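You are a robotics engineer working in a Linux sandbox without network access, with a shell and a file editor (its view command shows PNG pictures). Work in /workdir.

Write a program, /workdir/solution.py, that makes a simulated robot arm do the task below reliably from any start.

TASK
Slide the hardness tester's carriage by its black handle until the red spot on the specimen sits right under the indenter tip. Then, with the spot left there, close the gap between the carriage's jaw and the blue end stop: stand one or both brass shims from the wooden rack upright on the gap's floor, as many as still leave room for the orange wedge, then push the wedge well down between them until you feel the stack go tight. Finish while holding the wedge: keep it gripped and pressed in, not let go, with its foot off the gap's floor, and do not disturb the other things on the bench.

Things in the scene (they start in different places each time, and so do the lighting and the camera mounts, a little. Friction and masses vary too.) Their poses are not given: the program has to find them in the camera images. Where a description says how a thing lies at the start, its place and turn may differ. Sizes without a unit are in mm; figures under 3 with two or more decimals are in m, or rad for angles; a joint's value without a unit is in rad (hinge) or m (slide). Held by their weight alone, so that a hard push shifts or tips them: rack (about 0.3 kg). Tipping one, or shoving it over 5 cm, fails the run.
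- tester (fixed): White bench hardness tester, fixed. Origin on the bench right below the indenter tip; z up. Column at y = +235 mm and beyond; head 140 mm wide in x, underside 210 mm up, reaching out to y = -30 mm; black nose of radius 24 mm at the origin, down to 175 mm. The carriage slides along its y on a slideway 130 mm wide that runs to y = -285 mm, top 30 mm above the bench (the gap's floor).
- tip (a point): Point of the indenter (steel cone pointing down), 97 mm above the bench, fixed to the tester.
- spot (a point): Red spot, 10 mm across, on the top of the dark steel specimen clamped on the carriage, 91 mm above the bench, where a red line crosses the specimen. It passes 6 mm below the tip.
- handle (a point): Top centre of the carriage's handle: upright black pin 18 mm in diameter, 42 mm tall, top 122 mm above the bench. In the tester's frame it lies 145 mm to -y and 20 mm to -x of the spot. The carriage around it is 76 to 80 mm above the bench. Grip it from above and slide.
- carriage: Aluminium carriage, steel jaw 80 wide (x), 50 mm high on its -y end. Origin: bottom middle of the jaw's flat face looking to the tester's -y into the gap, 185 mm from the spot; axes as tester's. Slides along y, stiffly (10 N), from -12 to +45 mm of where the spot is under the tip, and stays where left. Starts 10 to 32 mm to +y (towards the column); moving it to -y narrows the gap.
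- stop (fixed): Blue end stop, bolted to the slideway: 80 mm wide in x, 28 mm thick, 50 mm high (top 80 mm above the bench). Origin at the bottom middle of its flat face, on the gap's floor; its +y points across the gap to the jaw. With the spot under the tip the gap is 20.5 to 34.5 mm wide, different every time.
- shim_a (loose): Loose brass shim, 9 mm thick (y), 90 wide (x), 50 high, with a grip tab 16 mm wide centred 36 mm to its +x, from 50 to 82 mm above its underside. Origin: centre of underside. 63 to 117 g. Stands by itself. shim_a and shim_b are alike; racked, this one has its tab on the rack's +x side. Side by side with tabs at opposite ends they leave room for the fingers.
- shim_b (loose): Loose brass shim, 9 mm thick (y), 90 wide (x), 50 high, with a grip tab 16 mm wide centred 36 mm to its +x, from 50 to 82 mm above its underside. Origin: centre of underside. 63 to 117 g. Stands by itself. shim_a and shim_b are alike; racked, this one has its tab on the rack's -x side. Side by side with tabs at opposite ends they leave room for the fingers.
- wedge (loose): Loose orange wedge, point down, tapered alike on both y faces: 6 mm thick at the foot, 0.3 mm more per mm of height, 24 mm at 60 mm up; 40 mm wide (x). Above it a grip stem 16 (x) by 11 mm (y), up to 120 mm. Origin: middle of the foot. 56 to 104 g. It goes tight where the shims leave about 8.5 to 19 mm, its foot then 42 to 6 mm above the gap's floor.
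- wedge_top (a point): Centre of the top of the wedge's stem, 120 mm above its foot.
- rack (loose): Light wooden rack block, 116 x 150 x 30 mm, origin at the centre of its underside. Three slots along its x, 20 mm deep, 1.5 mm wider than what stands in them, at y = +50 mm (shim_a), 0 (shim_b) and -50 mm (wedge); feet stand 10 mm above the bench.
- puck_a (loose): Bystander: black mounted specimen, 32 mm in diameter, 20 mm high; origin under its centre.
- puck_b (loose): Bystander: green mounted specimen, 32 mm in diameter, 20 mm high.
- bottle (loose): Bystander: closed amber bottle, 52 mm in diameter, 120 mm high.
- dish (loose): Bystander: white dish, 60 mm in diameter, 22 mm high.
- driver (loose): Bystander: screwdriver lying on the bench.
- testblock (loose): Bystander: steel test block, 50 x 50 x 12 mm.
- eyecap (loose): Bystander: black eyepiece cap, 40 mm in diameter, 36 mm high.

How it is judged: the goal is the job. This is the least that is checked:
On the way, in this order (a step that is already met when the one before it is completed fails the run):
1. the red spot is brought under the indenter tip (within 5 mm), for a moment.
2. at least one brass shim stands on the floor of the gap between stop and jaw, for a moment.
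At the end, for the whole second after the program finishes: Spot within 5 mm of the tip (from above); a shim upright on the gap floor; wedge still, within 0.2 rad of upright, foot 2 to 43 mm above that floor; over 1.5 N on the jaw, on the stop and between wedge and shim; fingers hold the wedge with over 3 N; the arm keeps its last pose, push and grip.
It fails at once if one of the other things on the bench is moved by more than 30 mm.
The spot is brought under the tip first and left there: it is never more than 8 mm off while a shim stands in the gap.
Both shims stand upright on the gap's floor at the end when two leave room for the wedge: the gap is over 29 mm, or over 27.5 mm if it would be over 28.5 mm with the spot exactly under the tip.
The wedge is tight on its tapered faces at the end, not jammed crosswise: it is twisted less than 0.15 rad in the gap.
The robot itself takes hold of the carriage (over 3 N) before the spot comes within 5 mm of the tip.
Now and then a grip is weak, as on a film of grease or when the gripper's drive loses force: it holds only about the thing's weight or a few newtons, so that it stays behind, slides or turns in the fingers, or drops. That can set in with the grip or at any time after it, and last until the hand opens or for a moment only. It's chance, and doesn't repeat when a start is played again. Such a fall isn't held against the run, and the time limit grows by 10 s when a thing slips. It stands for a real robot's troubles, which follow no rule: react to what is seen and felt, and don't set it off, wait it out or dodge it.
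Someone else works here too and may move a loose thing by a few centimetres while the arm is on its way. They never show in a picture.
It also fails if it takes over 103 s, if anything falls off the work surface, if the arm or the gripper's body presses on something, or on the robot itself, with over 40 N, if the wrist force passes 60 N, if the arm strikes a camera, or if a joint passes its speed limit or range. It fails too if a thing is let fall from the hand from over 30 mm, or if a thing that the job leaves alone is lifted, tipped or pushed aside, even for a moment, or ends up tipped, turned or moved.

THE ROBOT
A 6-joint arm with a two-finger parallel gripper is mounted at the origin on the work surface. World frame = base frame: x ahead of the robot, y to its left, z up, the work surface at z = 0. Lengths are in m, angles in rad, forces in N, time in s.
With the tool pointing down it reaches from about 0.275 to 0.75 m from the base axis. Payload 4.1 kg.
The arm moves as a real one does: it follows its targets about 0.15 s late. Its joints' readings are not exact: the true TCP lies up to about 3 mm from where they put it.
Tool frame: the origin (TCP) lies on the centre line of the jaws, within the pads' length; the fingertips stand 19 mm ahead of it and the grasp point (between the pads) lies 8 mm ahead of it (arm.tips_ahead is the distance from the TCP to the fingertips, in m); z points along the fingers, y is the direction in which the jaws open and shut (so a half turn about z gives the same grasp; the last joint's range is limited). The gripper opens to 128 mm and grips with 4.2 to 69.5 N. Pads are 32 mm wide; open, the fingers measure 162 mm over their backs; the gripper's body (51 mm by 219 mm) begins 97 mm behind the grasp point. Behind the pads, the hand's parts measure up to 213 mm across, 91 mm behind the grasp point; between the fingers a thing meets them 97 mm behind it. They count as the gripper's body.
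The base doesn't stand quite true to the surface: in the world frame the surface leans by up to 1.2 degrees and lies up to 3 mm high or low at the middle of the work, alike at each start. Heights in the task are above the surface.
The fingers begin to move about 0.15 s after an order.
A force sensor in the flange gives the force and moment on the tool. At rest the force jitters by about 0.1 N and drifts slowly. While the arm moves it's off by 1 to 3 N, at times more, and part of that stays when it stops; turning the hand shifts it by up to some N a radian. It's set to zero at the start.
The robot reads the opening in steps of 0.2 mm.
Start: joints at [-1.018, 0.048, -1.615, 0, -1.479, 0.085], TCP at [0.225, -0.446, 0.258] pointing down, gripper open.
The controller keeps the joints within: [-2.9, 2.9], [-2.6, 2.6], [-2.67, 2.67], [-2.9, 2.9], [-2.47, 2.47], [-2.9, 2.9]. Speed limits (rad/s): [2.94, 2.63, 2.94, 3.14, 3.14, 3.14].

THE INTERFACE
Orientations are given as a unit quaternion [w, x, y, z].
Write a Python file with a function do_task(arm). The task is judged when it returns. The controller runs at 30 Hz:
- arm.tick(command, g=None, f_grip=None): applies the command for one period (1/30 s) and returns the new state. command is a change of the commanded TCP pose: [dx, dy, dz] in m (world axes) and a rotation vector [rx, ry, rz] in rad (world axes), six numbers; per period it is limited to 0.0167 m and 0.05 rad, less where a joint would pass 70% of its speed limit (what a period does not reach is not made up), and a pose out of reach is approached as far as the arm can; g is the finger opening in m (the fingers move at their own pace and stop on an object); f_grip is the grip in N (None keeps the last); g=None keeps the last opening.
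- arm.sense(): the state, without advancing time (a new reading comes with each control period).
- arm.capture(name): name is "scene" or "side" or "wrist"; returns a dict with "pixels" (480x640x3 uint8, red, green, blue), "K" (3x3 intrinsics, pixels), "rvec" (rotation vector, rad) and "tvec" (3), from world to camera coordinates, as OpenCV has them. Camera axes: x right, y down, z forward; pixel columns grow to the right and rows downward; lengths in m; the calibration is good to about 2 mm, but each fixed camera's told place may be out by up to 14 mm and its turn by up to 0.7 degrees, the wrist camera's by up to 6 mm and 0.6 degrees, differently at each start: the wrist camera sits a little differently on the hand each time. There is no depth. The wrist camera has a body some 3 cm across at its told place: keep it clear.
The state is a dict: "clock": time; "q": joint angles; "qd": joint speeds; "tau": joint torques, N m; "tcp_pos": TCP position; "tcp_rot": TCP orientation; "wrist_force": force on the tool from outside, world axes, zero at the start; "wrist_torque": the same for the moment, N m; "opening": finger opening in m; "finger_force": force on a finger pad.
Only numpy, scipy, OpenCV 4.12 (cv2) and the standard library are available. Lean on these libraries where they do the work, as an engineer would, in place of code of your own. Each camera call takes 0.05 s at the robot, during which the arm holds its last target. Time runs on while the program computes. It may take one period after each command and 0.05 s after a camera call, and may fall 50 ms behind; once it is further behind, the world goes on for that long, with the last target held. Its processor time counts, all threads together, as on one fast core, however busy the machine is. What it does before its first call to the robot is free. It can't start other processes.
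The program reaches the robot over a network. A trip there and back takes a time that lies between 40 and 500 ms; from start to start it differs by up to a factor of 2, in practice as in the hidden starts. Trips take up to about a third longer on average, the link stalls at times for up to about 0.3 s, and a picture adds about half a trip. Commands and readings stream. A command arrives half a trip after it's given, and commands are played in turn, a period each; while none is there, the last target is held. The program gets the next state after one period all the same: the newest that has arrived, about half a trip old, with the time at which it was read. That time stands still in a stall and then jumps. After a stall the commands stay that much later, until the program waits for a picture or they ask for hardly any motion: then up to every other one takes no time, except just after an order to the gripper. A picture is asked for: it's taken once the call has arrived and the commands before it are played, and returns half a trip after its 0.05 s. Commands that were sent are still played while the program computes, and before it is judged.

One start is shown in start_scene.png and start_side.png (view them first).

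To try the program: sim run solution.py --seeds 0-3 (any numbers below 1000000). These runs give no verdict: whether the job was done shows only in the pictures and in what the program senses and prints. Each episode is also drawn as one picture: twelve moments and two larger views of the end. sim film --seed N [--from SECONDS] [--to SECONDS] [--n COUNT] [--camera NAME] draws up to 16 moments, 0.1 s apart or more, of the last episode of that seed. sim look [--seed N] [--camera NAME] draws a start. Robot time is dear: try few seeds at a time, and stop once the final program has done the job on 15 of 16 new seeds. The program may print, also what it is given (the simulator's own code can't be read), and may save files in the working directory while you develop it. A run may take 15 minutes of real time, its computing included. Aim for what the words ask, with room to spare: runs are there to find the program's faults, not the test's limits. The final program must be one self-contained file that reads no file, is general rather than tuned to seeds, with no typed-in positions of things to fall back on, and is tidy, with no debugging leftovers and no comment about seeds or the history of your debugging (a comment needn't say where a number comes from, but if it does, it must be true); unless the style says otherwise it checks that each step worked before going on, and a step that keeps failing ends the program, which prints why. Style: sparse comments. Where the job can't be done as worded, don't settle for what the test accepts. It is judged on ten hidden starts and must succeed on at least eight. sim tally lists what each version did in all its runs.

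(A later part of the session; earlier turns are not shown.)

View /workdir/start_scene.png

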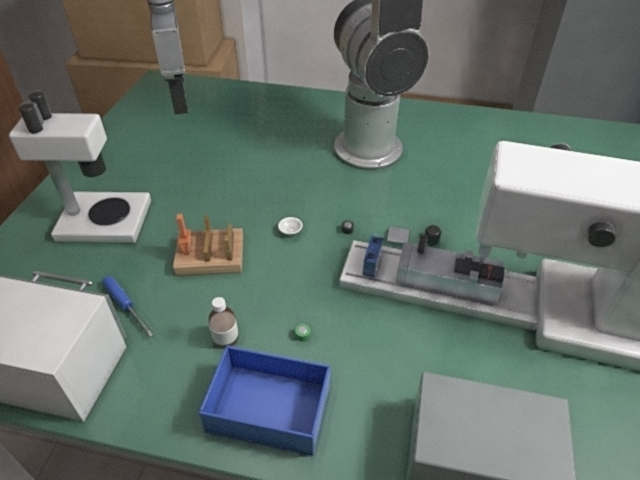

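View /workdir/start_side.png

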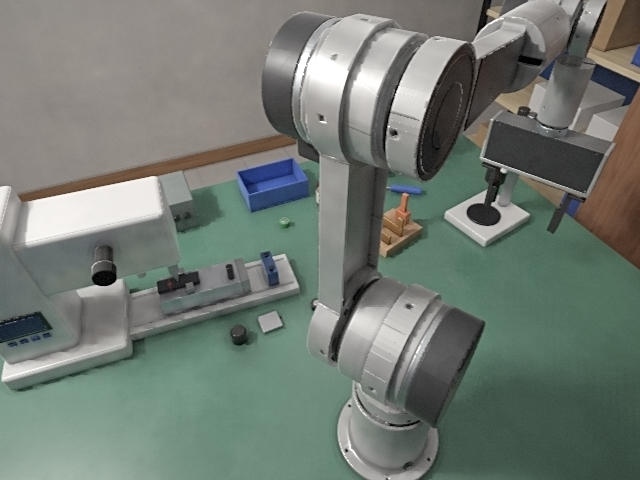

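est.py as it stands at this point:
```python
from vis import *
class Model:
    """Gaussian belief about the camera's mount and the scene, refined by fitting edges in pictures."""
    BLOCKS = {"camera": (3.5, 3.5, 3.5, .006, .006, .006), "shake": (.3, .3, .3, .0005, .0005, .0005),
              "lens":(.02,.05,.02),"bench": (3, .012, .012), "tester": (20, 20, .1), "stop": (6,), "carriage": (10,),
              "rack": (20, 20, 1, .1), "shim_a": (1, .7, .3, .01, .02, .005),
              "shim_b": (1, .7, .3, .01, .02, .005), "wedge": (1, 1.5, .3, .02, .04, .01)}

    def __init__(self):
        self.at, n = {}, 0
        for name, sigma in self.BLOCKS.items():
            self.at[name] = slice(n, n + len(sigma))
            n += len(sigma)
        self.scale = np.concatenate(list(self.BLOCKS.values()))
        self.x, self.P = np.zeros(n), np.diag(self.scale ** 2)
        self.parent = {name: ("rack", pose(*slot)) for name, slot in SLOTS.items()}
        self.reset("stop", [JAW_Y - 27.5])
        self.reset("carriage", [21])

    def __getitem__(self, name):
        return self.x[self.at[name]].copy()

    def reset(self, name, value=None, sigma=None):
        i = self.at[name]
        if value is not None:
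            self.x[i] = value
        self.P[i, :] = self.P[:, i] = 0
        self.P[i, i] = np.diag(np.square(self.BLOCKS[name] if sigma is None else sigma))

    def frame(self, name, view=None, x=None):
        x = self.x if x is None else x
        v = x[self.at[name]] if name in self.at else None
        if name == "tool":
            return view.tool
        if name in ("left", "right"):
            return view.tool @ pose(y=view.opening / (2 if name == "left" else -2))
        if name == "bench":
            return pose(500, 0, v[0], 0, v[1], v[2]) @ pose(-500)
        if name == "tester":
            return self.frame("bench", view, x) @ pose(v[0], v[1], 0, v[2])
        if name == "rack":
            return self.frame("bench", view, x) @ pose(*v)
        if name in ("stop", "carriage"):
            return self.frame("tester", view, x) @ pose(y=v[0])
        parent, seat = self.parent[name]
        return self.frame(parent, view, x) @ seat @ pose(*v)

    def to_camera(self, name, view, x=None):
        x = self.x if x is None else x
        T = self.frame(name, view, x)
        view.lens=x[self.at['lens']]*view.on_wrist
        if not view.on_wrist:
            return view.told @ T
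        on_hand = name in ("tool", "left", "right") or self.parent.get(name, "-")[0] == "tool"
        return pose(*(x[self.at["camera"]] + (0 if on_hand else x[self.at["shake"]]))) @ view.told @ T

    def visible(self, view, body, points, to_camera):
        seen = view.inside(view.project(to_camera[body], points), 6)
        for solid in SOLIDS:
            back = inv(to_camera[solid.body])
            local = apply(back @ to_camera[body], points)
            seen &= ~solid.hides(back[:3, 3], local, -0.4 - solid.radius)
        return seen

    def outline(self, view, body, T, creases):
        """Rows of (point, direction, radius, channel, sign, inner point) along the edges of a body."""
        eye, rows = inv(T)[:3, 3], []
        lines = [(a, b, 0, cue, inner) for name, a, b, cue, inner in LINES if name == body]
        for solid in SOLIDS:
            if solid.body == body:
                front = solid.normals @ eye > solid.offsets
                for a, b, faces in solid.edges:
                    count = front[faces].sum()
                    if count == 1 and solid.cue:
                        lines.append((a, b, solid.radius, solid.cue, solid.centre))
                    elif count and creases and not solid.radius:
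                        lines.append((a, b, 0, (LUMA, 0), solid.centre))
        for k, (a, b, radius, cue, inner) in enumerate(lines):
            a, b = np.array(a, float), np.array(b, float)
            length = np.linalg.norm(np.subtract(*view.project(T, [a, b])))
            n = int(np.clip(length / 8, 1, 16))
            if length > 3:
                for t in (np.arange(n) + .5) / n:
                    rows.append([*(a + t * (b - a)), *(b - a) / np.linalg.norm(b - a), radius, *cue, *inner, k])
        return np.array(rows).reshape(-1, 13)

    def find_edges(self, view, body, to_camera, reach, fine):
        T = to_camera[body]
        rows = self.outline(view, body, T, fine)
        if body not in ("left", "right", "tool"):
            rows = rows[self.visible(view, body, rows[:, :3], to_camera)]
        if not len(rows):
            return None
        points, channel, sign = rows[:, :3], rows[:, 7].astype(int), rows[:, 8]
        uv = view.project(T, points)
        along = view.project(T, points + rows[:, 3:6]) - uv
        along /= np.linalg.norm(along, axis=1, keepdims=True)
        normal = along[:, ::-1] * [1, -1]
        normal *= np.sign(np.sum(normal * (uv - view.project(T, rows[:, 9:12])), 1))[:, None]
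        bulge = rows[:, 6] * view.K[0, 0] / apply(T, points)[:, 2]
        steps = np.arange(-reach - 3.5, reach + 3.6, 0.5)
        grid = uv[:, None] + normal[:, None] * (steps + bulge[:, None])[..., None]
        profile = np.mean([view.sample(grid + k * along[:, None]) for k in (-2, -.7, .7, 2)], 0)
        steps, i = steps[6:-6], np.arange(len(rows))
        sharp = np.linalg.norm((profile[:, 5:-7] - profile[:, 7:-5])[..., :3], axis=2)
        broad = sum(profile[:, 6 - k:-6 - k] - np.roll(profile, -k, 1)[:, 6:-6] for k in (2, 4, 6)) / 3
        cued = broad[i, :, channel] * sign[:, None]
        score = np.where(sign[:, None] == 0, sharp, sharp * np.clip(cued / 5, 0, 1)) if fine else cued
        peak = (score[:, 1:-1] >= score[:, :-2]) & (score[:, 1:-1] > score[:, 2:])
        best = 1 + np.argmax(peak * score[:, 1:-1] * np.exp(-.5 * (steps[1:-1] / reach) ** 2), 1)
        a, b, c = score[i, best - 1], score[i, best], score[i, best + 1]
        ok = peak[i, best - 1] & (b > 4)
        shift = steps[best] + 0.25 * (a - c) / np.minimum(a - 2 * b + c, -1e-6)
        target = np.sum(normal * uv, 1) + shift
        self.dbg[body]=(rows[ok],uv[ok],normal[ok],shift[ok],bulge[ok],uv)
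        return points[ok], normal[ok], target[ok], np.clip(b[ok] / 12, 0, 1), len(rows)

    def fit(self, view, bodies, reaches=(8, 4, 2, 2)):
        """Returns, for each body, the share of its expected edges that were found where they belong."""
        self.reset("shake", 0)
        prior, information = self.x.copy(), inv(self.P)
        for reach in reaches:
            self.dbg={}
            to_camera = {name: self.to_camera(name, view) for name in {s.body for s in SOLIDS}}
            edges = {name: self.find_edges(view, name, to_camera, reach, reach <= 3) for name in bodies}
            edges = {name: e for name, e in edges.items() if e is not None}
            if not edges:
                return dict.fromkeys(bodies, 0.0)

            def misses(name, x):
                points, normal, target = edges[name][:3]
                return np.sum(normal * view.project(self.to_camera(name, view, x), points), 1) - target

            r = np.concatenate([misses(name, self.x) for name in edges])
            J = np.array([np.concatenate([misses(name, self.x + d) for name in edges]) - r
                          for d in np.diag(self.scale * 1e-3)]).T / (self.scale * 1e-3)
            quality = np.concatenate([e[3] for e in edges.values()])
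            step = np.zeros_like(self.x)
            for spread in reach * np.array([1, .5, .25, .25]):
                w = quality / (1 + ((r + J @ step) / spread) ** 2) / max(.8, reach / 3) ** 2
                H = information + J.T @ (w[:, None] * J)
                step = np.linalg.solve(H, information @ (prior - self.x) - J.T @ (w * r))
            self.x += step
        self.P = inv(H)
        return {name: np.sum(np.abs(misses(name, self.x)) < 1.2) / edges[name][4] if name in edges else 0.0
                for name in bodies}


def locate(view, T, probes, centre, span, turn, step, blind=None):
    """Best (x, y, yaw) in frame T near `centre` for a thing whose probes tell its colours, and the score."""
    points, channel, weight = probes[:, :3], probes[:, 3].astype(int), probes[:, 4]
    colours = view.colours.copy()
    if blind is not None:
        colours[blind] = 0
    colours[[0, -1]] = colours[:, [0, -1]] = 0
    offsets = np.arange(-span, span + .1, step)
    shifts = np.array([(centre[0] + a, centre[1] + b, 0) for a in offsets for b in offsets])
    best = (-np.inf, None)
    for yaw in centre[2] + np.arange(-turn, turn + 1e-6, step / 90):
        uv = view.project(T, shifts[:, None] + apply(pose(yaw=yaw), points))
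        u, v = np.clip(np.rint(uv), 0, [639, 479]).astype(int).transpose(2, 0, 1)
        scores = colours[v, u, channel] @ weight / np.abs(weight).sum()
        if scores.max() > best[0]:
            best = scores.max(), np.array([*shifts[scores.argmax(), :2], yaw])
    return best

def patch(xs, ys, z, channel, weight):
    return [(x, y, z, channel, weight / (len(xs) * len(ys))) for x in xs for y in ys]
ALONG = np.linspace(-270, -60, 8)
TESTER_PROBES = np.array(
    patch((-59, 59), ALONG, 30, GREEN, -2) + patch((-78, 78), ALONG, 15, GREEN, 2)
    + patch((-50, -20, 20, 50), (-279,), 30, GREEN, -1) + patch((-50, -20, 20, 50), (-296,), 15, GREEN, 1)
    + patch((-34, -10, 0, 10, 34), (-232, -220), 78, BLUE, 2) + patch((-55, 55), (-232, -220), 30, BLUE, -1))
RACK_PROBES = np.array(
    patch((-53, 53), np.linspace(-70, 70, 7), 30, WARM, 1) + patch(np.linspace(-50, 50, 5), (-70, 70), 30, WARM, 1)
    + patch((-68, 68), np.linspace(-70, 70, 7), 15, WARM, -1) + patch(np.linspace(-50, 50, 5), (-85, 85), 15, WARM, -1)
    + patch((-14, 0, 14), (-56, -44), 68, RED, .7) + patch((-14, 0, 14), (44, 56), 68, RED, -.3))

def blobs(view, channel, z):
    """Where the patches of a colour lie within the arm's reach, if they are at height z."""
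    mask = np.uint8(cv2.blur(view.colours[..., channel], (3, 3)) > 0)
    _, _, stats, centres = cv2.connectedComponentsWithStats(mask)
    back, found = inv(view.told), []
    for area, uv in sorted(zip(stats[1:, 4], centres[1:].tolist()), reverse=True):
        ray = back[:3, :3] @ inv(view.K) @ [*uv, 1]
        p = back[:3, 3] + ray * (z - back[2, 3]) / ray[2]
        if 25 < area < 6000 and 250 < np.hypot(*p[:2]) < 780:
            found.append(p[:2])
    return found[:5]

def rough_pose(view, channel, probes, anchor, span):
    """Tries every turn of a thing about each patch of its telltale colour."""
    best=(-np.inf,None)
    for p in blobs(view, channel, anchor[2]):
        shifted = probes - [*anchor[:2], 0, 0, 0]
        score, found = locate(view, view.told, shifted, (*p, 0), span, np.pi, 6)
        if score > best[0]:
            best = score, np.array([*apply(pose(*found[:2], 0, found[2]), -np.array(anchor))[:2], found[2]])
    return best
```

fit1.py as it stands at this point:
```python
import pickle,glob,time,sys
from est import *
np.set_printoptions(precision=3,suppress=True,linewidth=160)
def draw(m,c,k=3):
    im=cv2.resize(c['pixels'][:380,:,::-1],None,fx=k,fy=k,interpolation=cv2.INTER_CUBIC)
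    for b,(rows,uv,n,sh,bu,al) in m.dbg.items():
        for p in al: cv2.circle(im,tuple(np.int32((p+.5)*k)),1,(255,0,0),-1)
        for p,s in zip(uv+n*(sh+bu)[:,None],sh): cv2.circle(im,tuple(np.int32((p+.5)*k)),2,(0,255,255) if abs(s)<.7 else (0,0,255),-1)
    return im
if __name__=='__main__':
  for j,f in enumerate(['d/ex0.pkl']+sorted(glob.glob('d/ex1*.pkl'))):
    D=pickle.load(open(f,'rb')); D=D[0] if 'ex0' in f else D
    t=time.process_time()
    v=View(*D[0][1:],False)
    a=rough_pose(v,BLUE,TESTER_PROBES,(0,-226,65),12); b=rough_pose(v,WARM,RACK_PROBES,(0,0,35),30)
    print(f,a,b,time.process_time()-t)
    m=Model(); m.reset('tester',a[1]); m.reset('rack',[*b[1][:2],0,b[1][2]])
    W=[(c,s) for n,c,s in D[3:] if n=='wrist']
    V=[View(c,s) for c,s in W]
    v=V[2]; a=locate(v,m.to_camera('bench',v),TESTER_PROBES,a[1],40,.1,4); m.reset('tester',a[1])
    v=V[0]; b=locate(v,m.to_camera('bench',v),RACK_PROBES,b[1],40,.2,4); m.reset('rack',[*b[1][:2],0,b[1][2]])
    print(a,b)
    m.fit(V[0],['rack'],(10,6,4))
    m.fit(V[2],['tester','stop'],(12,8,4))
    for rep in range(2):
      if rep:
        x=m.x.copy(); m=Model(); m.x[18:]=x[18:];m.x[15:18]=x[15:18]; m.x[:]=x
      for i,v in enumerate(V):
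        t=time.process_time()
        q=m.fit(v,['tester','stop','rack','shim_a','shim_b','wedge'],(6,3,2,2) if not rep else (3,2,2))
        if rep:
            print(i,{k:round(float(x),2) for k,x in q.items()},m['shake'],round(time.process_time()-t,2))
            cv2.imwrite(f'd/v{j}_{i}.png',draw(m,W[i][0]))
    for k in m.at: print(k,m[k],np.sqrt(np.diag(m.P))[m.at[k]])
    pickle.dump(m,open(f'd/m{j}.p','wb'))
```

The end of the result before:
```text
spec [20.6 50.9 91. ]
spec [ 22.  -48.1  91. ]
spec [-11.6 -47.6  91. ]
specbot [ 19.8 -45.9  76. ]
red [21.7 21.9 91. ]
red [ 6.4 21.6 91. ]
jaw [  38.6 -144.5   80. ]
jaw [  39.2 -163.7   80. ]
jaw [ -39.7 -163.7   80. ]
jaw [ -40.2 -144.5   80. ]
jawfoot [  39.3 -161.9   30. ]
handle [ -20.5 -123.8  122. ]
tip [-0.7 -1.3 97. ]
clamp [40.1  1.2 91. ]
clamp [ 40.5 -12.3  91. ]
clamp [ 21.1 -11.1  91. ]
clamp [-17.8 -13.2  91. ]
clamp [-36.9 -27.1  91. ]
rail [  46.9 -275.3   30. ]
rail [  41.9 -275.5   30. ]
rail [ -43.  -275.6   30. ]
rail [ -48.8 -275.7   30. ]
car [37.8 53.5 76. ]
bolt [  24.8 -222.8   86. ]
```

```bash
cd /workdir; mkdir -p src; cat > src/a_vision.py <<'E'
"""Centres the hardness tester's specimen, then packs the carriage's gap with shims and the wedge."""
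from collections import deque

import cv2
import numpy as np
from scipy.spatial.transform import Rotation

cv2.setNumThreads(1)

# Lengths are in mm and angles in rad, except in the calls to the arm.
FLOOR, WALL_TOP, JAW_Y = 30.0, 80.0, -185.0
HANDLE = (-20.0, -145.0)
SHIM, TAB_X = 9.0, 36.0
TIPS = 19.0
RATE = 30
SLOTS = {"shim_a": (0, 50, 10, 0), "shim_b": (0, 0, 10, np.pi), "wedge": (0, -50, 10, 0)}
DOWN = np.diag([1.0, -1, -1, 1])

LUMA, GREEN, BLUE, WARM, RED = range(5)
CHANNELS = np.float32([[.3, .59, .11], [-.5, 1, -.5], [-1, 0, 1], [1, 0, -1], [1, -1, 0]])
TINT_FROM, TINT_RANGE = np.float32([0, .04, .11, .17, .33]), np.float32([1, .04, .08, .1, .1])


class Failure(Exception):
    pass


def pose(x=0.0, y=0.0, z=0.0, yaw=0.0, rx=0.0, ry=0.0):
    c, s = np.cos(yaw), np.sin(yaw)
    T = np.array([[c, -s, 0, x], [s, c, 0, y], [0, 0, 1, z], [0, 0, 0, 1.0]])
    if rx or ry:
        T[:3, :3] = cv2.Rodrigues(np.array([rx, ry, 0.0]))[0] @ T[:3, :3]
    return T


def apply(T, points):
    return np.asarray(points, float) @ T[:3, :3].T + T[:3, 3]


inv = np.linalg.inv


def turn_between(A, B):
    return Rotation.from_matrix(B[:3, :3] @ A[:3, :3].T).as_rotvec()


def tcp_of(state):
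    T = np.eye(4)
    T[:3, :3] = Rotation.from_quat(np.roll(state["tcp_rot"], -1)).as_matrix()
    T[:3, 3] = 1000 * np.asarray(state["tcp_pos"])
    return T


class View:
    """One picture. `mount` is the wrist camera's told pose on the hand; a fixed camera has none."""

    def __init__(self, shot, opening=None, mount=None):
        self.image = np.float32(shot["pixels"]) @ CHANNELS.T
        self.colours = np.clip((self.image / (self.image[..., :1] + 20) - TINT_FROM) / TINT_RANGE, -1, 1)
        self.K = np.asarray(shot["K"], float)
        self.told = np.eye(4)
        self.told[:3, :3] = cv2.Rodrigues(np.asarray(shot["rvec"], float))[0]
        self.told[:3, 3] = 1000 * np.asarray(shot["tvec"], float).ravel()
        self.opening = opening
        self.tool = None if mount is None else inv(mount @ self.told)

    def project(self, T, points):
        p = apply(T, points)
        return p[..., :2] / np.maximum(p[..., 2:], 1.0) * np.diag(self.K)[:2] + self.K[:2, 2]

    def sample(self, uv, colours=False):
        source = self.colours if colours else self.image
        out = cv2.remap(source, np.float32(uv).reshape(-1, uv.shape[-2], 2), None, cv2.INTER_LINEAR)
        return out.reshape(uv.shape[:-1] + (len(CHANNELS),))


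class Solid:
    """A block, maybe tapered or rounded. `cue` is a channel and the sign of its lead there over the background."""
    FACES = [(0, 2, 3, 1), (4, 5, 7, 6), (0, 1, 5, 4), (2, 6, 7, 3), (0, 4, 6, 2), (1, 3, 7, 5)]
    EDGES = [(a, a | b) for a in range(8) for b in (1, 2, 4) if not a & b]

    def __init__(self, body, x, y, z, cue=None, top_y=None, radius=0.0, edges="all"):
        self.body, self.cue, self.radius = body, cue, radius
        v = self.corners = np.array([[a, b, c] for c, ys in zip(z, (y, top_y or y)) for b in ys for a in x], float)
        self.centre = v.mean(0)
        n = np.array([np.cross(v[f[1]] - v[f[0]], v[f[2]] - v[f[0]]) for f in self.FACES])
        self.normals = n / np.linalg.norm(n, axis=1, keepdims=True)
        self.offsets = np.array([n @ v[f[0]] for n, f in zip(self.normals, self.FACES)])
        v = v - radius * np.sign(v - self.centre)
        self.edges = [(v[a], v[b], [i for i, f in enumerate(self.FACES) if a in f and b in f])
                      for a, b in self.EDGES if edges == "all" or (edges == "upper" and b > 3)]

    def hides(self, eye, points):
        room = self.offsets - 0.4 - self.radius - self.normals @ eye
        rate = (points - eye) @ self.normals.T
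        t = room / np.where(np.abs(rate) < 1e-9, 1e-9, rate)
        return np.where(rate < 0, t, 0).max(1) < np.minimum(np.where(rate >= 0, t, 1).min(1), 1)


HAND_PARTS = ("left", "right", "tool")
SOLIDS = [
    Solid("tester", (-65, 65), (-285, 100), (0, FLOOR), (GREEN, -1), radius=3),
    Solid("tester", (-24, 24), (-24, 24), (175, 210), edges=None),
    Solid("tester", (-11, 11), (-11, 11), (118, 175), edges=None),
    Solid("tester", (-70, 70), (-30, 300), (210, 340), edges=None),
    Solid("stop", (-40, 40), (-28, 0), (FLOOR, WALL_TOP), (BLUE, 1)),
    Solid("carriage", (-40, 40), (JAW_Y, JAW_Y + 20), (FLOOR, WALL_TOP), edges="upper"),
    Solid("carriage", (-40, 40), (JAW_Y + 20, 30), (FLOOR, 76), edges=None),
    Solid("carriage", (-26, -14), (-151, -139), (76, 122), edges=None),
    Solid("rack", (-58, 58), (-75, 75), (0, 30), (WARM, 1)),
    Solid("wedge", (-20, 20), (-3, 3), (0, 60), (RED, 1), top_y=(-12, 12)),
    Solid("wedge", (-8, 8), (-5.5, 5.5), (60, 120), (RED, 1), edges="upper"),
    *(Solid(name, (-45, 45), (-4.5, 4.5), (0, 50), (WARM, 1)) for name in ("shim_a", "shim_b")),
    *(Solid(name, (28, 44), (-4.5, 4.5), (50, 82), (WARM, 1), edges="upper") for name in ("shim_a", "shim_b")),
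    Solid("left", (-17, 17), (-1, 19), (-90, TIPS + 2), edges=None),
    Solid("right", (-17, 17), (-19, 1), (-90, TIPS + 2), edges=None),
    Solid("tool", (-26, 26), (-115, 115), (-150, -88), edges=None),
]

# Further edges, as (start, end, cue, a point on the inner side). The V-grooved pad was measured in wrist pictures.
PAD = np.array([[(14.6, 1, 0), (14.6, 7, 0), (0, 4, 0)], [(9.5, .6, 0), (1, 5.3, 0), (6, 12, 0)],
                [(-1, 5.3, 0), (-9.5, .6, 0), (-6, 12, 0)], [(-14.6, 0, -2), (-14.6, 0, -30), (-14.6, 8, 0)],
                [(15.3, 16.4, -4), (15.3, 16.4, -45), (15.3, 5, -20)]]) + [0, 0, TIPS - 0.5]
RIM = [np.array([*HANDLE, 122]) + 9.2 * np.array([np.cos(a), np.sin(a), 0]) for a in np.linspace(0, 2 * np.pi, 13)]
LINES = {"left": [(a, b, (LUMA, -1), c) for a, b, c in PAD],
         "right": [(a, b, (LUMA, -1), c) for a, b, c in PAD * [1, -1, 1]],
         "carriage": [(a, b, (LUMA, 0), (*HANDLE, 122)) for a, b in zip(RIM, RIM[1:])]}


def patch(xs, ys, z, channel, weight):
    return [(x, y, z, channel, weight / (len(xs) * len(ys))) for x in xs for y in ys]


# Points of a thing and its surroundings, each with a colour that it has (+) or lacks (-).
TESTER_PROBES = np.array(
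    patch((-59, 59), range(-270, -59, 30), 30, GREEN, -2) + patch((-78, 78), range(-270, -59, 30), 15, GREEN, 2)
    + patch((-50, -20, 20, 50), (-279,), 30, GREEN, -1) + patch((-50, -20, 20, 50), (-296,), 15, GREEN, 1)
    + patch((-34, -10, 0, 10, 34), (-232, -220), 78, BLUE, 2) + patch((-55, 55), (-232, -220), 30, BLUE, -1))
RACK_PROBES = np.array(
    patch((-53, 53), range(-69, 70, 23), 30, WARM, 1) + patch(range(-50, 51, 25), (-70, 70), 30, WARM, 1)
    + patch((-68, 68), range(-69, 70, 23), 15, WARM, -1) + patch(range(-50, 51, 25), (-85, 85), 15, WARM, -1)
    + patch((-14, 0, 14), (-56, -44), 68, RED, .7) + patch((-14, 0, 14), (44, 56), 68, RED, -.3))


def locate(view, T, probes, centre, span, turn, step):
    """The score and the (x, y, yaw), in the frame that T takes to the camera's, where the probes match best."""
    points, channel, weight = probes[:, :3], probes[:, 3].astype(int), probes[:, 4]
    view.colours[[0, -1]] = view.colours[:, [0, -1]] = 0
    offsets = np.arange(-span, span + .1, step)
    shifts = np.array([(centre[0] + a, centre[1] + b, 0) for a in offsets for b in offsets])
    best = (-np.inf, None)
    for yaw in centre[2] + np.arange(-turn, turn + 1e-6, step / 90):
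        uv = view.project(T, shifts[:, None] + apply(pose(yaw=yaw), points))
        u, v = np.clip(np.rint(uv), 0, [639, 479]).astype(int).transpose(2, 0, 1)
        scores = view.colours[v, u, channel] @ weight / np.abs(weight).sum()
        if scores.max() > best[0]:
            best = scores.max(), np.array([*shifts[scores.argmax(), :2], yaw])
    return best


def blobs(view, T, channel, z, smallest=20):
    """Where the largest patches of a colour lie within the arm's reach, taken to be at height z."""
    mask = np.uint8(cv2.blur(view.colours[..., channel], (3, 3)) > 0)
    _, _, stats, centres = cv2.connectedComponentsWithStats(mask)
    back, found = inv(T), []
    for area, uv in sorted(zip(stats[1:, 4], centres[1:].tolist()), reverse=True):
        ray = back[:3, :3] @ inv(view.K) @ [*uv, 1]
        p = back[:3, 3] + ray * (z - back[2, 3]) / ray[2]
        if area > smallest and 250 < np.hypot(*p[:2]) < 780:
            found.append(p[:2])
    return found[:6]


def rough_pose(view, channel, probes, anchor, span):
    """Tries every turn of a thing with its `anchor` point near each patch of its telltale colour."""
    best = (-np.inf, None)
    for p in blobs(view, view.told, channel, anchor[2]):
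        score, (x, y, yaw) = locate(view, view.told, probes - [*anchor[:2], 0, 0, 0], (*p, 0), span, np.pi, 6)
        if score > best[0]:
            best = score, np.array([*apply(pose(x, y, 0, yaw), -np.array(anchor))[:2], yaw])
    return best


class Model:
    """Gaussian belief about the wrist camera and the scene, refined by fitting edges in each picture."""
    SIGMA = {"camera": (3.5, 3.5, 3.5, .006, .006, .006), "zoom": (.006,), "shake": (.4, .4, .4, .0007, .0007, .0007),
             "bench": (3, .012, .012), "tester": (20, 20, .1), "stop": (6,), "carriage": (10,),
             "rack": (20, 20, 1, .1), "shim_a": (1, .7, .3, .01, .01, .005),
             "shim_b": (1, .7, .3, .01, .01, .005), "wedge": (1, 1.5, .3, .02, .04, .01)}

    def __init__(self):
        ends = np.cumsum([len(s) for s in self.SIGMA.values()])
        self.at = {name: slice(end - len(s), end) for (name, s), end in zip(self.SIGMA.items(), ends)}
        self.scale = np.concatenate(list(self.SIGMA.values()))
        self.x, self.P = np.zeros(len(self.scale)), np.diag(self.scale ** 2)
        self.seat = {name: ("rack", pose(*slot)) for name, slot in SLOTS.items()}
        self.reset("stop", JAW_Y - 27.5)
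        self.reset("carriage", 21)

    def __getitem__(self, name):
        return self.x[self.at[name]].copy()

    def reset(self, name, value=None, sigma=None):
        i = self.at[name]
        if value is not None:
            self.x[i] = value
        self.P[i, :] = self.P[:, i] = 0
        self.P[i, i] = np.diag(np.square(self.SIGMA[name] if sigma is None else sigma))

    def attach(self, name, parent, seat, sigma=None):
        self.seat[name] = parent, seat
        self.reset(name, 0, sigma)

    def frame(self, name, view=None, x=None):
        x = self.x if x is None else x
        if name in HAND_PARTS:
            return view.tool @ pose(y=view.opening * {"left": .5, "right": -.5, "tool": 0}[name])
        v = x[self.at[name]]
        if name == "bench":
            return pose(500, 0, v[0], 0, v[1], v[2]) @ pose(-500)
        if name == "tester":
            return self.frame("bench", view, x) @ pose(v[0], v[1], 0, v[2])
        if name == "rack":
            return self.frame("bench", view, x) @ pose(*v)
        if name in ("stop", "carriage"):
            return self.frame("tester", view, x) @ pose(y=v[0])
        parent, seat = self.seat[name]
        return self.frame(parent, view, x) @ seat @ pose(*v)

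    def to_camera(self, name, view, x=None):
        x = self.x if x is None else x
        on_hand = name in HAND_PARTS or self.seat.get(name, "-")[0] == "tool"
        error = x[self.at["camera"]] + (0 if on_hand else x[self.at["shake"]])
        zoom = 1 + x[self.at["zoom"]][0]
        return np.diag([zoom, zoom, 1, 1]) @ pose(*error) @ view.told @ self.frame(name, view, x)

    def all_to_camera(self, view):
        return {name: self.to_camera(name, view) for name in {solid.body for solid in SOLIDS}}

    def blank_hand(self, view):
        mask = np.zeros(view.colours.shape[:2], np.uint8)
        for solid in SOLIDS:
            if solid.body in HAND_PARTS:
                uv = view.project(self.to_camera(solid.body, view), solid.corners)
                cv2.fillConvexPoly(mask, cv2.convexHull(np.int32(uv)), 1)
        view.colours[mask > 0] = 0

    @staticmethod
    def visible(view, body, points, to_camera):
        uv = view.project(to_camera[body], points)
        seen = np.all((uv > 6) & (uv < [633, 473]), axis=1)
        for solid in SOLIDS:
            back = inv(to_camera[solid.body])
            seen &= ~solid.hides(back[:3, 3], apply(back @ to_camera[body], points))
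        return seen

    @staticmethod
    def outline(view, body, T, creases):
        """Rows of (point, direction, radius, channel, sign, inner point) along the edges of a body."""
        eye, rows = inv(T)[:3, 3], []
        lines = [(a, b, 0, cue, inner) for a, b, cue, inner in LINES.get(body, ()) if creases or cue[1]]
        for solid in SOLIDS:
            if solid.body == body:
                front = solid.normals @ eye > solid.offsets
                for a, b, faces in solid.edges:
                    count = front[faces].sum()
                    if count == 1 and solid.cue:
                        lines.append((a, b, solid.radius, solid.cue, solid.centre))
                    elif count and creases and not solid.radius:
                        lines.append((a, b, 0, (LUMA, 0), solid.centre))
        for a, b, radius, cue, inner in lines:
            length = np.linalg.norm(np.subtract(*view.project(T, [a, b])))
            n = int(np.clip(length / (4 if body in HAND_PARTS else 8), 1, 24)) if length > 3 else 0
            rest = [*(b - a) / np.linalg.norm(b - a), radius, *cue, *inner]
            rows += [[*(a + (i + .5) / n * (b - a)), *rest] for i in range(n)]
        return np.array(rows).reshape(-1, 12)

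    @staticmethod
    def normals(view, T, rows):
        uv = view.project(T, rows[:, :3])
        along = view.project(T, rows[:, :3] + rows[:, 3:6]) - uv
        along /= np.linalg.norm(along, axis=1, keepdims=True)
        normal = along[:, ::-1] * [1, -1]
        normal *= np.where(np.sum(normal * (uv - view.project(T, rows[:, 9:12])), 1) < 0, -1, 1)[:, None]
        return uv, along, normal

    def find_edges(self, view, body, to_camera, reach):
        """Searches across each expected edge: by colour when far off, by sharpness when close."""
        T, fine = to_camera[body], reach <= 3
        rows = self.outline(view, body, T, fine)
        if body not in HAND_PARTS:
            rows = rows[self.visible(view, body, rows[:, :3], to_camera)]
        if not len(rows):
            return None
        points, channel, sign = rows[:, :3], rows[:, 7].astype(int), rows[:, 8:9]
        uv, along, normal = self.normals(view, T, rows)
        bulge = rows[:, 6] * view.K[0, 0] / apply(T, points)[:, 2]
        steps = np.arange(-reach - 3.5, reach + 3.6, 0.5)
        grid = uv[:, None] + normal[:, None] * (steps + bulge[:, None])[..., None]
        profile = np.mean([view.sample(grid + k * along[:, None]) for k in (-2, -.7, .7, 2)], 0)
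        steps, i = steps[6:-6], np.arange(len(rows))
        drop = {k: (np.roll(profile, k, 1) - np.roll(profile, -k, 1))[:, 6:-6] for k in (1, 2, 4, 6)}
        score = sign * (drop[2] + drop[4] + drop[6])[i, :, channel] / 3
        if fine:
            score = np.linalg.norm(drop[1][..., :3], axis=2) * np.where(sign == 0, 1, np.clip(score / 5, 0, 1))
        peak = (score[:, 1:-1] >= score[:, :-2]) & (score[:, 1:-1] > score[:, 2:])
        best = 1 + np.argmax(peak * score[:, 1:-1] * np.exp(-.5 * (steps[1:-1] / reach) ** 2), 1)
        a, b, c = score[i, best - 1], score[i, best], score[i, best + 1]
        ok = peak[i, best - 1] & (b > 4)
        shift = steps[best] + 0.25 * (a - c) / np.minimum(a - 2 * b + c, -1e-6)
        self.dbg[body] = (rows[ok], uv[ok], normal[ok], shift[ok], bulge[ok], uv)  # DEV
        return points[ok], normal[ok], (np.sum(normal * uv, 1) + shift)[ok], np.clip(b[ok] / 12, 0, 1), len(rows)

    def fit(self, view, bodies, reaches=(5, 3, 2)):
        """Returns, for each body, the share of its expected edges that were found where they belong."""
        self.reset("shake", 0)
        prior, information = self.x.copy(), inv(self.P)
        H, edges = information, {}

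        def misses(name, x):
            points, normal, target = edges[name][:3]
            return np.sum(normal * view.project(self.to_camera(name, view, x), points), 1) - target

        for reach in reaches:
            self.dbg = {}  # DEV
            to_camera = self.all_to_camera(view)
            edges = {name: e for name in bodies if (e := self.find_edges(view, name, to_camera, reach))}
            if not edges:
                continue
            r = np.concatenate([misses(name, self.x) for name in edges])
            J = np.array([np.concatenate([misses(name, self.x + d) for name in edges]) - r
                          for d in np.diag(self.scale * 1e-3)]).T / (self.scale * 1e-3)
            quality = np.concatenate([e[3] for e in edges.values()])
            step = np.zeros_like(self.x)
            for spread in reach * np.array([1, .5, .25, .25]):
                w = quality / (1 + ((r + J @ step) / spread) ** 2) / max(.8, reach / 3) ** 2
                H = information + J.T @ (w[:, None] * J)
                step = np.linalg.solve(H, information @ (prior - self.x) - J.T @ (w * r))
            self.x += step
        self.P = inv(H)
        return {name: np.sum(np.abs(misses(name, self.x)) < 1.2) / max(edges[name][4], 8) if name in edges else 0.0
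                for name in bodies}

    def calibrate(self, view):
        """Finds the camera's true place on the hand from the outline of the open fingers."""
        offsets = np.array(np.meshgrid(*[np.arange(-9, 9.1, .75)] * 2, np.arange(-7.5, 8, 1.5))).reshape(3, -1).T
        contrast = np.zeros(len(offsets))
        for name in ("left", "right"):
            T = self.to_camera(name, view)
            rows = self.outline(view, name, T, False)
            normal = 1.5 * self.normals(view, T, rows)[2]
            uv = view.project(np.eye(4), apply(T, rows[:, :3]) + offsets[:, None])
            outer, inner = (view.sample(uv + k * normal)[..., LUMA] for k in (1, -1))
            contrast += np.clip(outer - inner, -25, 25).sum(1)
        self.x[self.at["camera"]][:3] += offsets[contrast.argmax()]
        return min(self.fit(view, ["left", "right"], (3, 2, 2)).values())

    def spot_offset(self, view):
        """How far along the slideway the red line through the spot lies from the tip; None if it isn't seen."""
        ys = np.arange(-20, 52, .25)
        grid = np.array([[(x, y, 91) for x in range(-14, 15)] for y in ys])
        red = view.sample(view.project(self.to_camera("tester", view), grid))[..., RED]
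        profile = np.clip(red - np.median(red) - 4, 0, None).mean(1)
        if profile.max() < 2:
            return None
        return np.average(ys, weights=np.clip(profile - profile.max() / 2, 0, None))
E
cat > src/b_hand.py <<'E'


class Hand:
    """The arm's motions. `target` is the commanded TCP pose."""

    def __init__(self, arm):
        self.arm = arm
        self.state = arm.sense()
        self.target = tcp_of(self.state)
        self.forces = deque([np.asarray(self.state["wrist_force"], float)], maxlen=12)
        self.mount = None

    @property
    def tcp(self):
        return tcp_of(self.state)

    @property
    def opening(self):
        return 1000 * self.state["opening"]

    def force(self, samples=3):
        return np.mean(list(self.forces)[-samples:], 0)

    def tick(self, shift=(0, 0, 0), turn=(0, 0, 0), opening=None, grip=None):
        command = np.r_[np.asarray(shift) / 1000, turn]
        self.state = self.arm.tick(command, g=None if opening is None else opening / 1000, f_grip=grip)
        self.forces.append(np.asarray(self.state["wrist_force"], float))
        self.target[:3, 3] += shift
        self.target[:3, :3] = Rotation.from_rotvec(turn).as_matrix() @ self.target[:3, :3]

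    def wait(self, seconds):
        for _ in range(round(seconds * RATE)):
            self.tick()

    def move(self, *goals, speed=350.0, opening=None, limit=None):
        """Runs through the goals with rounded corners. Stops and returns False if the force changes by `limit`."""
        steps, end, at, last = np.zeros((3000, 6)), 0, self.target, 0
        for goal in goals:
            delta = np.r_[goal[:3, 3] - at[:3, 3], turn_between(at, goal)]
            length = np.linalg.norm(delta[:3])
            seconds = max(1.57 * length / speed, 1.57 * np.linalg.norm(delta[3:]) / 1.3, np.sqrt(length / 300))
            n = int(seconds * RATE) + 2
            start = end - int(0.3 * min(n, last))
            steps[start:start + n] += np.diff(-0.5 * np.cos(np.linspace(0, np.pi, n + 1)))[:, None] * delta
            end, at, last = start + n, goal, n
        rest = self.force(6)
        for step in steps[:end]:
            self.tick(step[:3], step[3:], opening)
            opening = None
            if limit and np.linalg.norm(self.force() - rest) > limit:
                self.relax()
                return False
        self.tick(at[:3, 3] - self.target[:3, 3], turn_between(self.target, at))
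        return True

    def relax(self, ahead=(0, 0, 0)):
        """Takes the target back to where the hand is."""
        shift = self.tcp[:3, 3] + ahead - self.target[:3, 3]
        n = int(np.linalg.norm(shift) / 8) + 1
        for _ in range(n):
            self.tick(shift / n)

    def settle(self):
        """Waits for the readings to catch up and come to rest."""
        self.wait(0.2)
        for _ in range(2 * RATE):
            if np.abs(self.state["qd"]).max() < .012 and np.linalg.norm((self.tcp - self.target)[:3, 3]) < 2:
                return
            self.tick()

    def go(self, *goals, **options):
        done = self.move(*goals, **options)
        self.settle()
        return done

    def feel(self, direction, distance, speed, threshold):
        """Creeps along `direction` until something resists; False if nothing did."""
        rest = self.force(8)
        for i in range(int((distance / speed + 0.4) * RATE)):
            self.tick(direction * speed / RATE * (i < distance / speed * RATE))
            if (rest - self.force(2)) @ direction > threshold:
                self.relax()
                return True
        return False

    def fingers(self, opening, grip=None):
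        self.tick(opening=opening, grip=grip)
        seen = deque(maxlen=5)
        for i in range(2 * RATE):
            self.tick()
            seen.append(self.opening)
            if abs(self.opening - opening) < 1 or (i > 15 and np.ptp(seen) < .3):
                return

    def look(self, camera="wrist"):
        shot = self.arm.capture(camera)
        self.state = self.arm.sense()
        if camera != "wrist":
            return View(shot)
        if self.mount is None:
            self.mount = inv(View(shot).told @ self.tcp)
        return View(shot, self.opening, self.mount)
E
cat > src/c_job.py <<'E'


def above(frame, x, y, tips, yaw=0.0):
    """The TCP pose that points down with the fingertips at (x, y, tips) in a frame."""
    return frame @ pose(x, y, tips + TIPS, yaw) @ DOWN


def outward(tool):
    """Of the two equal grasps, the one with the camera on the side away from the base."""
    return tool if tool[:2, 0] @ tool[:2, 3] > 0 else tool @ pose(yaw=np.pi)


def raised(tool, height):
    tool = tool.copy()
    tool[2, 3] = height
    return tool


class Job:
    def __init__(self, arm):
        self.hand, self.model = Hand(arm), Model()

    def log(self, *a):  # DEV
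        print(f"[{self.hand.state['clock']:.1f}]", *[np.round(x, 3) if isinstance(x, (np.ndarray, float)) else {k: round(float(v), 2) for k, v in x.items()} if isinstance(x, dict) else x for x in a])  # DEV

    def local(self):
        return (inv(self.model.frame("tester")) @ self.hand.tcp)[:3, 3]

    def overview(self, **options):
        hand = self.hand
        hand.go(outward(above(self.model.frame("tester"), -50, -190, 170)), **options)
        return hand.look()

    def survey(self):
        hand, model = self.hand, self.model
        first = hand.look()
        self.log("cal", model.calibrate(first), model["camera"])
        scene = hand.look("scene")
        s1, tester = rough_pose(scene, BLUE, TESTER_PROBES, (0, -226, 65), 12)
        s2, rack = rough_pose(scene, WARM, RACK_PROBES, (0, 0, 35), 30)
        self.log(s1, tester, s2, rack)
        model.reset("tester", tester)
        model.reset("rack", [*rack[:2], 0, rack[2]])
        hand.go(outward(above(model.frame("tester"), -60, -250, 230)))
        view = hand.look()
        model.blank_hand(view)
        s1, tester = locate(view, model.to_camera("bench", view), TESTER_PROBES, tester, 40, .13, 4)
        model.reset("tester", tester)
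        self.log(s1, tester, model.fit(view, ["tester", "stop"], (12, 7, 3, 2)))
        self.measure(self.overview())

    def measure(self, view):
        model = self.model
        model.fit(view, ["tester", "stop"])
        c = model.spot_offset(view)
        model.reset("carriage", c, [1.5])
        q = model.fit(view, ["carriage"], (3, 2, 2))
        self.log("spot", c, model["carriage"], model["stop"], q, model["tester"], model["bench"], model["camera"], model["zoom"])

    def slide(self):
        hand, model = self.hand, self.model
        hand.go(above(model.frame("carriage"), *HANDLE, 150, -np.pi / 2), opening=50)
        self.log(model.fit(hand.look(), ["tester", "stop", "carriage"]), model["carriage"], model["stop"], model["camera"])
        hand.go(above(model.frame("carriage"), *HANDLE, 92, -np.pi / 2), speed=120)
        self.log("before", self.local(), hand.force())
        hand.fingers(0, 60)
        self.log("grip", hand.opening, hand.state["finger_force"], self.local(), hand.force())
        hand.go(above(model.frame("tester"), *HANDLE, 92, -np.pi / 2), speed=35)
        self.log("slid", hand.opening, hand.state["finger_force"], self.local(), hand.force())
        hand.wait(.5)
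        self.log("slid", hand.opening, hand.state["finger_force"], self.local(), hand.force())
        hand.fingers(50)
        hand.move(raised(hand.target, 165))
        self.measure(self.overview())

    def grasp_of(self, name):
        return outward(above(self.model.frame(name), *((0, 0, 92) if name == "wedge" else (TAB_X, 0, 61))))

    def pick(self, name):
        hand, model = self.hand, self.model
        for _ in range(2):
            hand.go(raised(self.grasp_of(name), 175), opening=36)
            view = hand.look()
            model.blank_hand(view)
            s, rack = locate(view, model.to_camera("bench", view), RACK_PROBES, model["rack"][[0, 1, 3]], 60, .3, 5)
            model.reset("rack", [*rack[:2], 0, rack[2]])
            q = model.fit(view, ["rack"] + [n for n in SLOTS if model.seat[n][0] == "rack"], (10, 6, 3, 2))
            self.log(name, s, rack, q, model["rack"], model[name])
            if np.linalg.norm((self.grasp_of(name) - hand.target)[:2, 3]) < 6:
                break
        grasp = self.grasp_of(name)
        hand.go(grasp @ pose(z=-35), grasp, speed=150)
        self.log("before", (hand.tcp - grasp)[:3, 3], hand.force())
        hand.fingers(0, 60)
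        self.log("grip", hand.opening, hand.state["finger_force"], (hand.tcp - grasp)[:3, 3], hand.force())
        held = inv(grasp) @ model.frame(name)
        model.attach(name, "tool", held, (1, .5, 1, .03, .02, .02))
        hand.move(grasp @ pose(z=-30), speed=80)
        hand.move(grasp @ pose(z=-120))
        return held

    def place(self, name, y, side):
        hand, model = self.hand, self.model
        held = self.pick(name)
        tester = model.frame("tester")
        seat = pose(0, y, FLOOR, SLOTS[name][3])
        goal = tester @ seat @ inv(held)
        hand.go(goal @ pose(z=-100), goal @ pose(z=-65))
        self.log(model.fit(hand.look(), ["tester", "stop", "carriage", name]), model[name], hand.opening)
        tester = model.frame("tester")
        goal = tester @ seat @ inv(held)
        hand.go(goal @ pose(z=-5), speed=100)
        self.log("low", self.local(), hand.force())
        r = hand.feel(-tester[:3, 2], 10, 6, 3)
        self.log("floor", r, self.local(), hand.force())
        hand.go(hand.target @ pose(z=-1.5))
        hand.wait(.3)
        r = hand.feel(side * tester[:3, 1], 12, 5, 3)
        self.log("wall", r, self.local(), hand.force(), model["stop"] + 4.5, model["carriage"] + JAW_Y - 4.5)
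        hand.wait(.5)
        self.log("wall", r, self.local(), hand.force())
        seat = inv(tester) @ hand.tcp @ held
        seat[2, 3] = FLOOR
        hand.fingers(24)
        model.attach(name, "tester", seat, (1.5, 1.5, .3, .03, .02, .005))
        hand.move(hand.target @ pose(z=-45))
        view = self.overview()
        self.log(model.fit(view, ["tester", "stop", "carriage"] + [n for n in SLOTS if model.seat[n][0] == "tester"]), seat[:3, 3], model[name], model["stop"], model["carriage"])

    def run(self):
        hand, model = self.hand, self.model
        self.survey()
        self.slide()
        stop, jaw = model["stop"][0], JAW_Y + model["carriage"][0]
        two = jaw - stop > 27.5
        self.log("gap", jaw - stop)
        if two:
            self.place("shim_a", jaw - 9, 1)
        self.place("shim_b", stop + 9, -1)
        held = self.pick("wedge")
        lo = (inv(model.frame("tester")) @ model.frame("shim_b"))[1, 3] + 4.5
        hi = (inv(model.frame("tester")) @ model.frame("shim_a"))[1, 3] - 4.5 if two else JAW_Y + model["carriage"][0]
        seat = pose(0, (lo + hi) / 2, WALL_TOP)
        goal = model.frame("tester") @ seat @ inv(held)
        hand.go(goal @ pose(z=-50), goal @ pose(z=-10))
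        self.log(lo, hi, model.fit(hand.look(), ["tester", "stop", "carriage", "wedge"] + [n for n in SLOTS if model.seat[n][0] == "tester"]), model["wedge"], hand.opening)
        tester = model.frame("tester")
        hand.go(tester @ seat @ inv(held) @ pose(z=-4))
        r = hand.feel(-tester[:3, 2], 50, 8, 6)
        self.log("tight", r, self.local(), hand.force())
        for _ in range(4):
            hand.move(hand.target @ pose(z=1))
            hand.wait(.8)
            self.log("tight", r, self.local(), hand.force())
        hand.look()


def do_task(arm):
    try:
        Job(arm).run()
    except Failure as reason:
        print("Giving up:", reason)
E
cat > src/z_dev.py <<'E'


_real = do_task
def do_task(arm):
    import pickle, time, traceback
    np.set_printoptions(precision=3, suppress=True, linewidth=200)
    L, D = [], []
    class W:
        tips_ahead = arm.tips_ahead
        def sense(s): return arm.sense()
        def tick(s, c, g=None, f_grip=None):
            st = arm.tick(c, g=g, f_grip=f_grip); L.append((np.array(c), g, st)); return st
        def capture(s, n):
            c = arm.capture(n); D.append([n, c, arm.sense(), len(L), None]); return c
    _fit = Model.fit
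    def fit(m, *a, **k):
        r = _fit(m, *a, **k); D[-1][4] = (m.x.copy(), m.P.copy(), dict(m.seat), dict(m.dbg)); return r
    Model.fit = fit
    try:
        _real(W())
    except Exception:
        print(traceback.format_exc())
    finally:
        Model.fit = _fit
        name = 'd/run_%d.pkl' % (int(time.time() * 10) % 10000000)
        pickle.dump((L, D), open('/workdir/' + name, 'wb')); print(name)
E
cat > mk.sh <<'E'
cd /workdir; cat src/a_vision.py src/b_hand.py src/c_job.py > lib.py; cat lib.py src/z_dev.py > dev.py; grep -v '# DEV' lib.py > solution.py
E
sh mk.sh; cat > t1.py <<'E'
import pickle,glob,time
from lib import *
np.set_printoptions(precision=3,suppress=True,linewidth=160)
for f in ['d/ex0.pkl']+sorted(glob.glob('d/ex1*.pkl')):
    D=pickle.load(open(f,'rb')); D=D[0] if 'ex0' in f else D
    mount=inv(View(D[2][1]).told@tcp_of(D[2][2]))
    for k in (2,3,5):
        m=Model(); t=time.process_time(); print(m.calibrate(View(D[k][1],1000*D[k][2]['opening'],mount)),m['camera'],m['zoom'],time.process_time()-t)
    for k in (0,1):
      v=View(D[k][1]); print(rough_pose(v, BLUE, TESTER_PROBES, (0, -226, 65), 12),rough_pose(v, WARM, RACK_PROBES, (0, 0, 35), 30))
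E
python3 t1.py
```

```text
1.0 [ 2.182  2.495 -1.897 -0.006 -0.005 -0.003] [-0.002] 0.09187852799999985
1.0 [ 2.209  2.621 -1.954 -0.006 -0.004 -0.003] [-0.002] 0.08515163200000009
1.0 [ 2.017  2.654 -1.744 -0.006 -0.004 -0.003] [-0.001] 0.08911886200000008
(np.float64(0.2372749858846267), array([ 550.409, -223.42 ,   -1.275])) (np.float64(0.5966046732380277), array([ 432.922, -250.066,   -0.142]))
(np.float64(0.6160440439875755), array([427.756, 259.218,  -0.075])) (np.float64(0.4042888259603865), array([ 432.774, -268.587,   -1.808]))
1.0 [-4.026  1.702 -1.25  -0.003 -0.004 -0.001] [-0.001] 0.09543012800000006
1.0 [-3.781  1.726 -1.203 -0.003 -0.004 -0.001] [-0.001] 0.0934111569999998
1.0 [-3.445  1.771 -1.541 -0.002 -0.004 -0.002] [-0.001] 0.09292332000000014
(np.float64(0.6800307507316271), array([447.873, 308.921,   0.058])) (np.float64(0.6248507366293955), array([ 586.978, -236.186,   -0.275]))
(np.float64(0.722221690747473), array([406.448, 302.168,   0.125])) (np.float64(-0.029629115263621032), array([476.407, 290.884,  -1.875]))
1.0 [ 0.554 -0.629 -3.45  -0.002 -0.004 -0.002] [-0.001] 0.0579553129999999
1.0 [ 0.435 -0.849 -3.552 -0.002 -0.006 -0.002] [-0.001] 0.0625117799999999
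0.88 [ 0.381 -0.613 -3.94  -0.003 -0.005 -0.002] [-0.002] 0.05805428200000007
(np.float64(0.17267206555439366), array([ 95.089, 606.555,  -1.742])) (np.float64(0.766085319008146), array([ 581.97 , -210.179,    0.192]))
(np.float64(0.6966237864560552), array([418.033, 337.744,   0.058])) (np.float64(-0.02389173311846599), array([ 618.431, -165.425,   -1.208]))
0.9130434782608695 [ 0.007 -3.215  3.083 -0.005 -0.004 -0.   ] [-0.001] 0.06497072599999987
1.0 [ 0.211 -3.49   3.249 -0.005 -0.005 -0.001] [-0.] 0.05997321700000002
0.8695652173913043 [ 0.04  -3.305  2.921 -0.005 -0.004 -0.   ] [-0.002] 0.06051244500000008
(np.float64(0.40687514402800135), array([520.398, 316.746,  -0.142])) (np.float64(0.5347480823312487), array([ 629.293, -246.881,   -0.075]))
(np.float64(0.6648442392134004), array([512.263, 322.738,  -0.075])) (np.float64(-0.05162253280480705), array([587.526, 338.452,  -1.675]))
```

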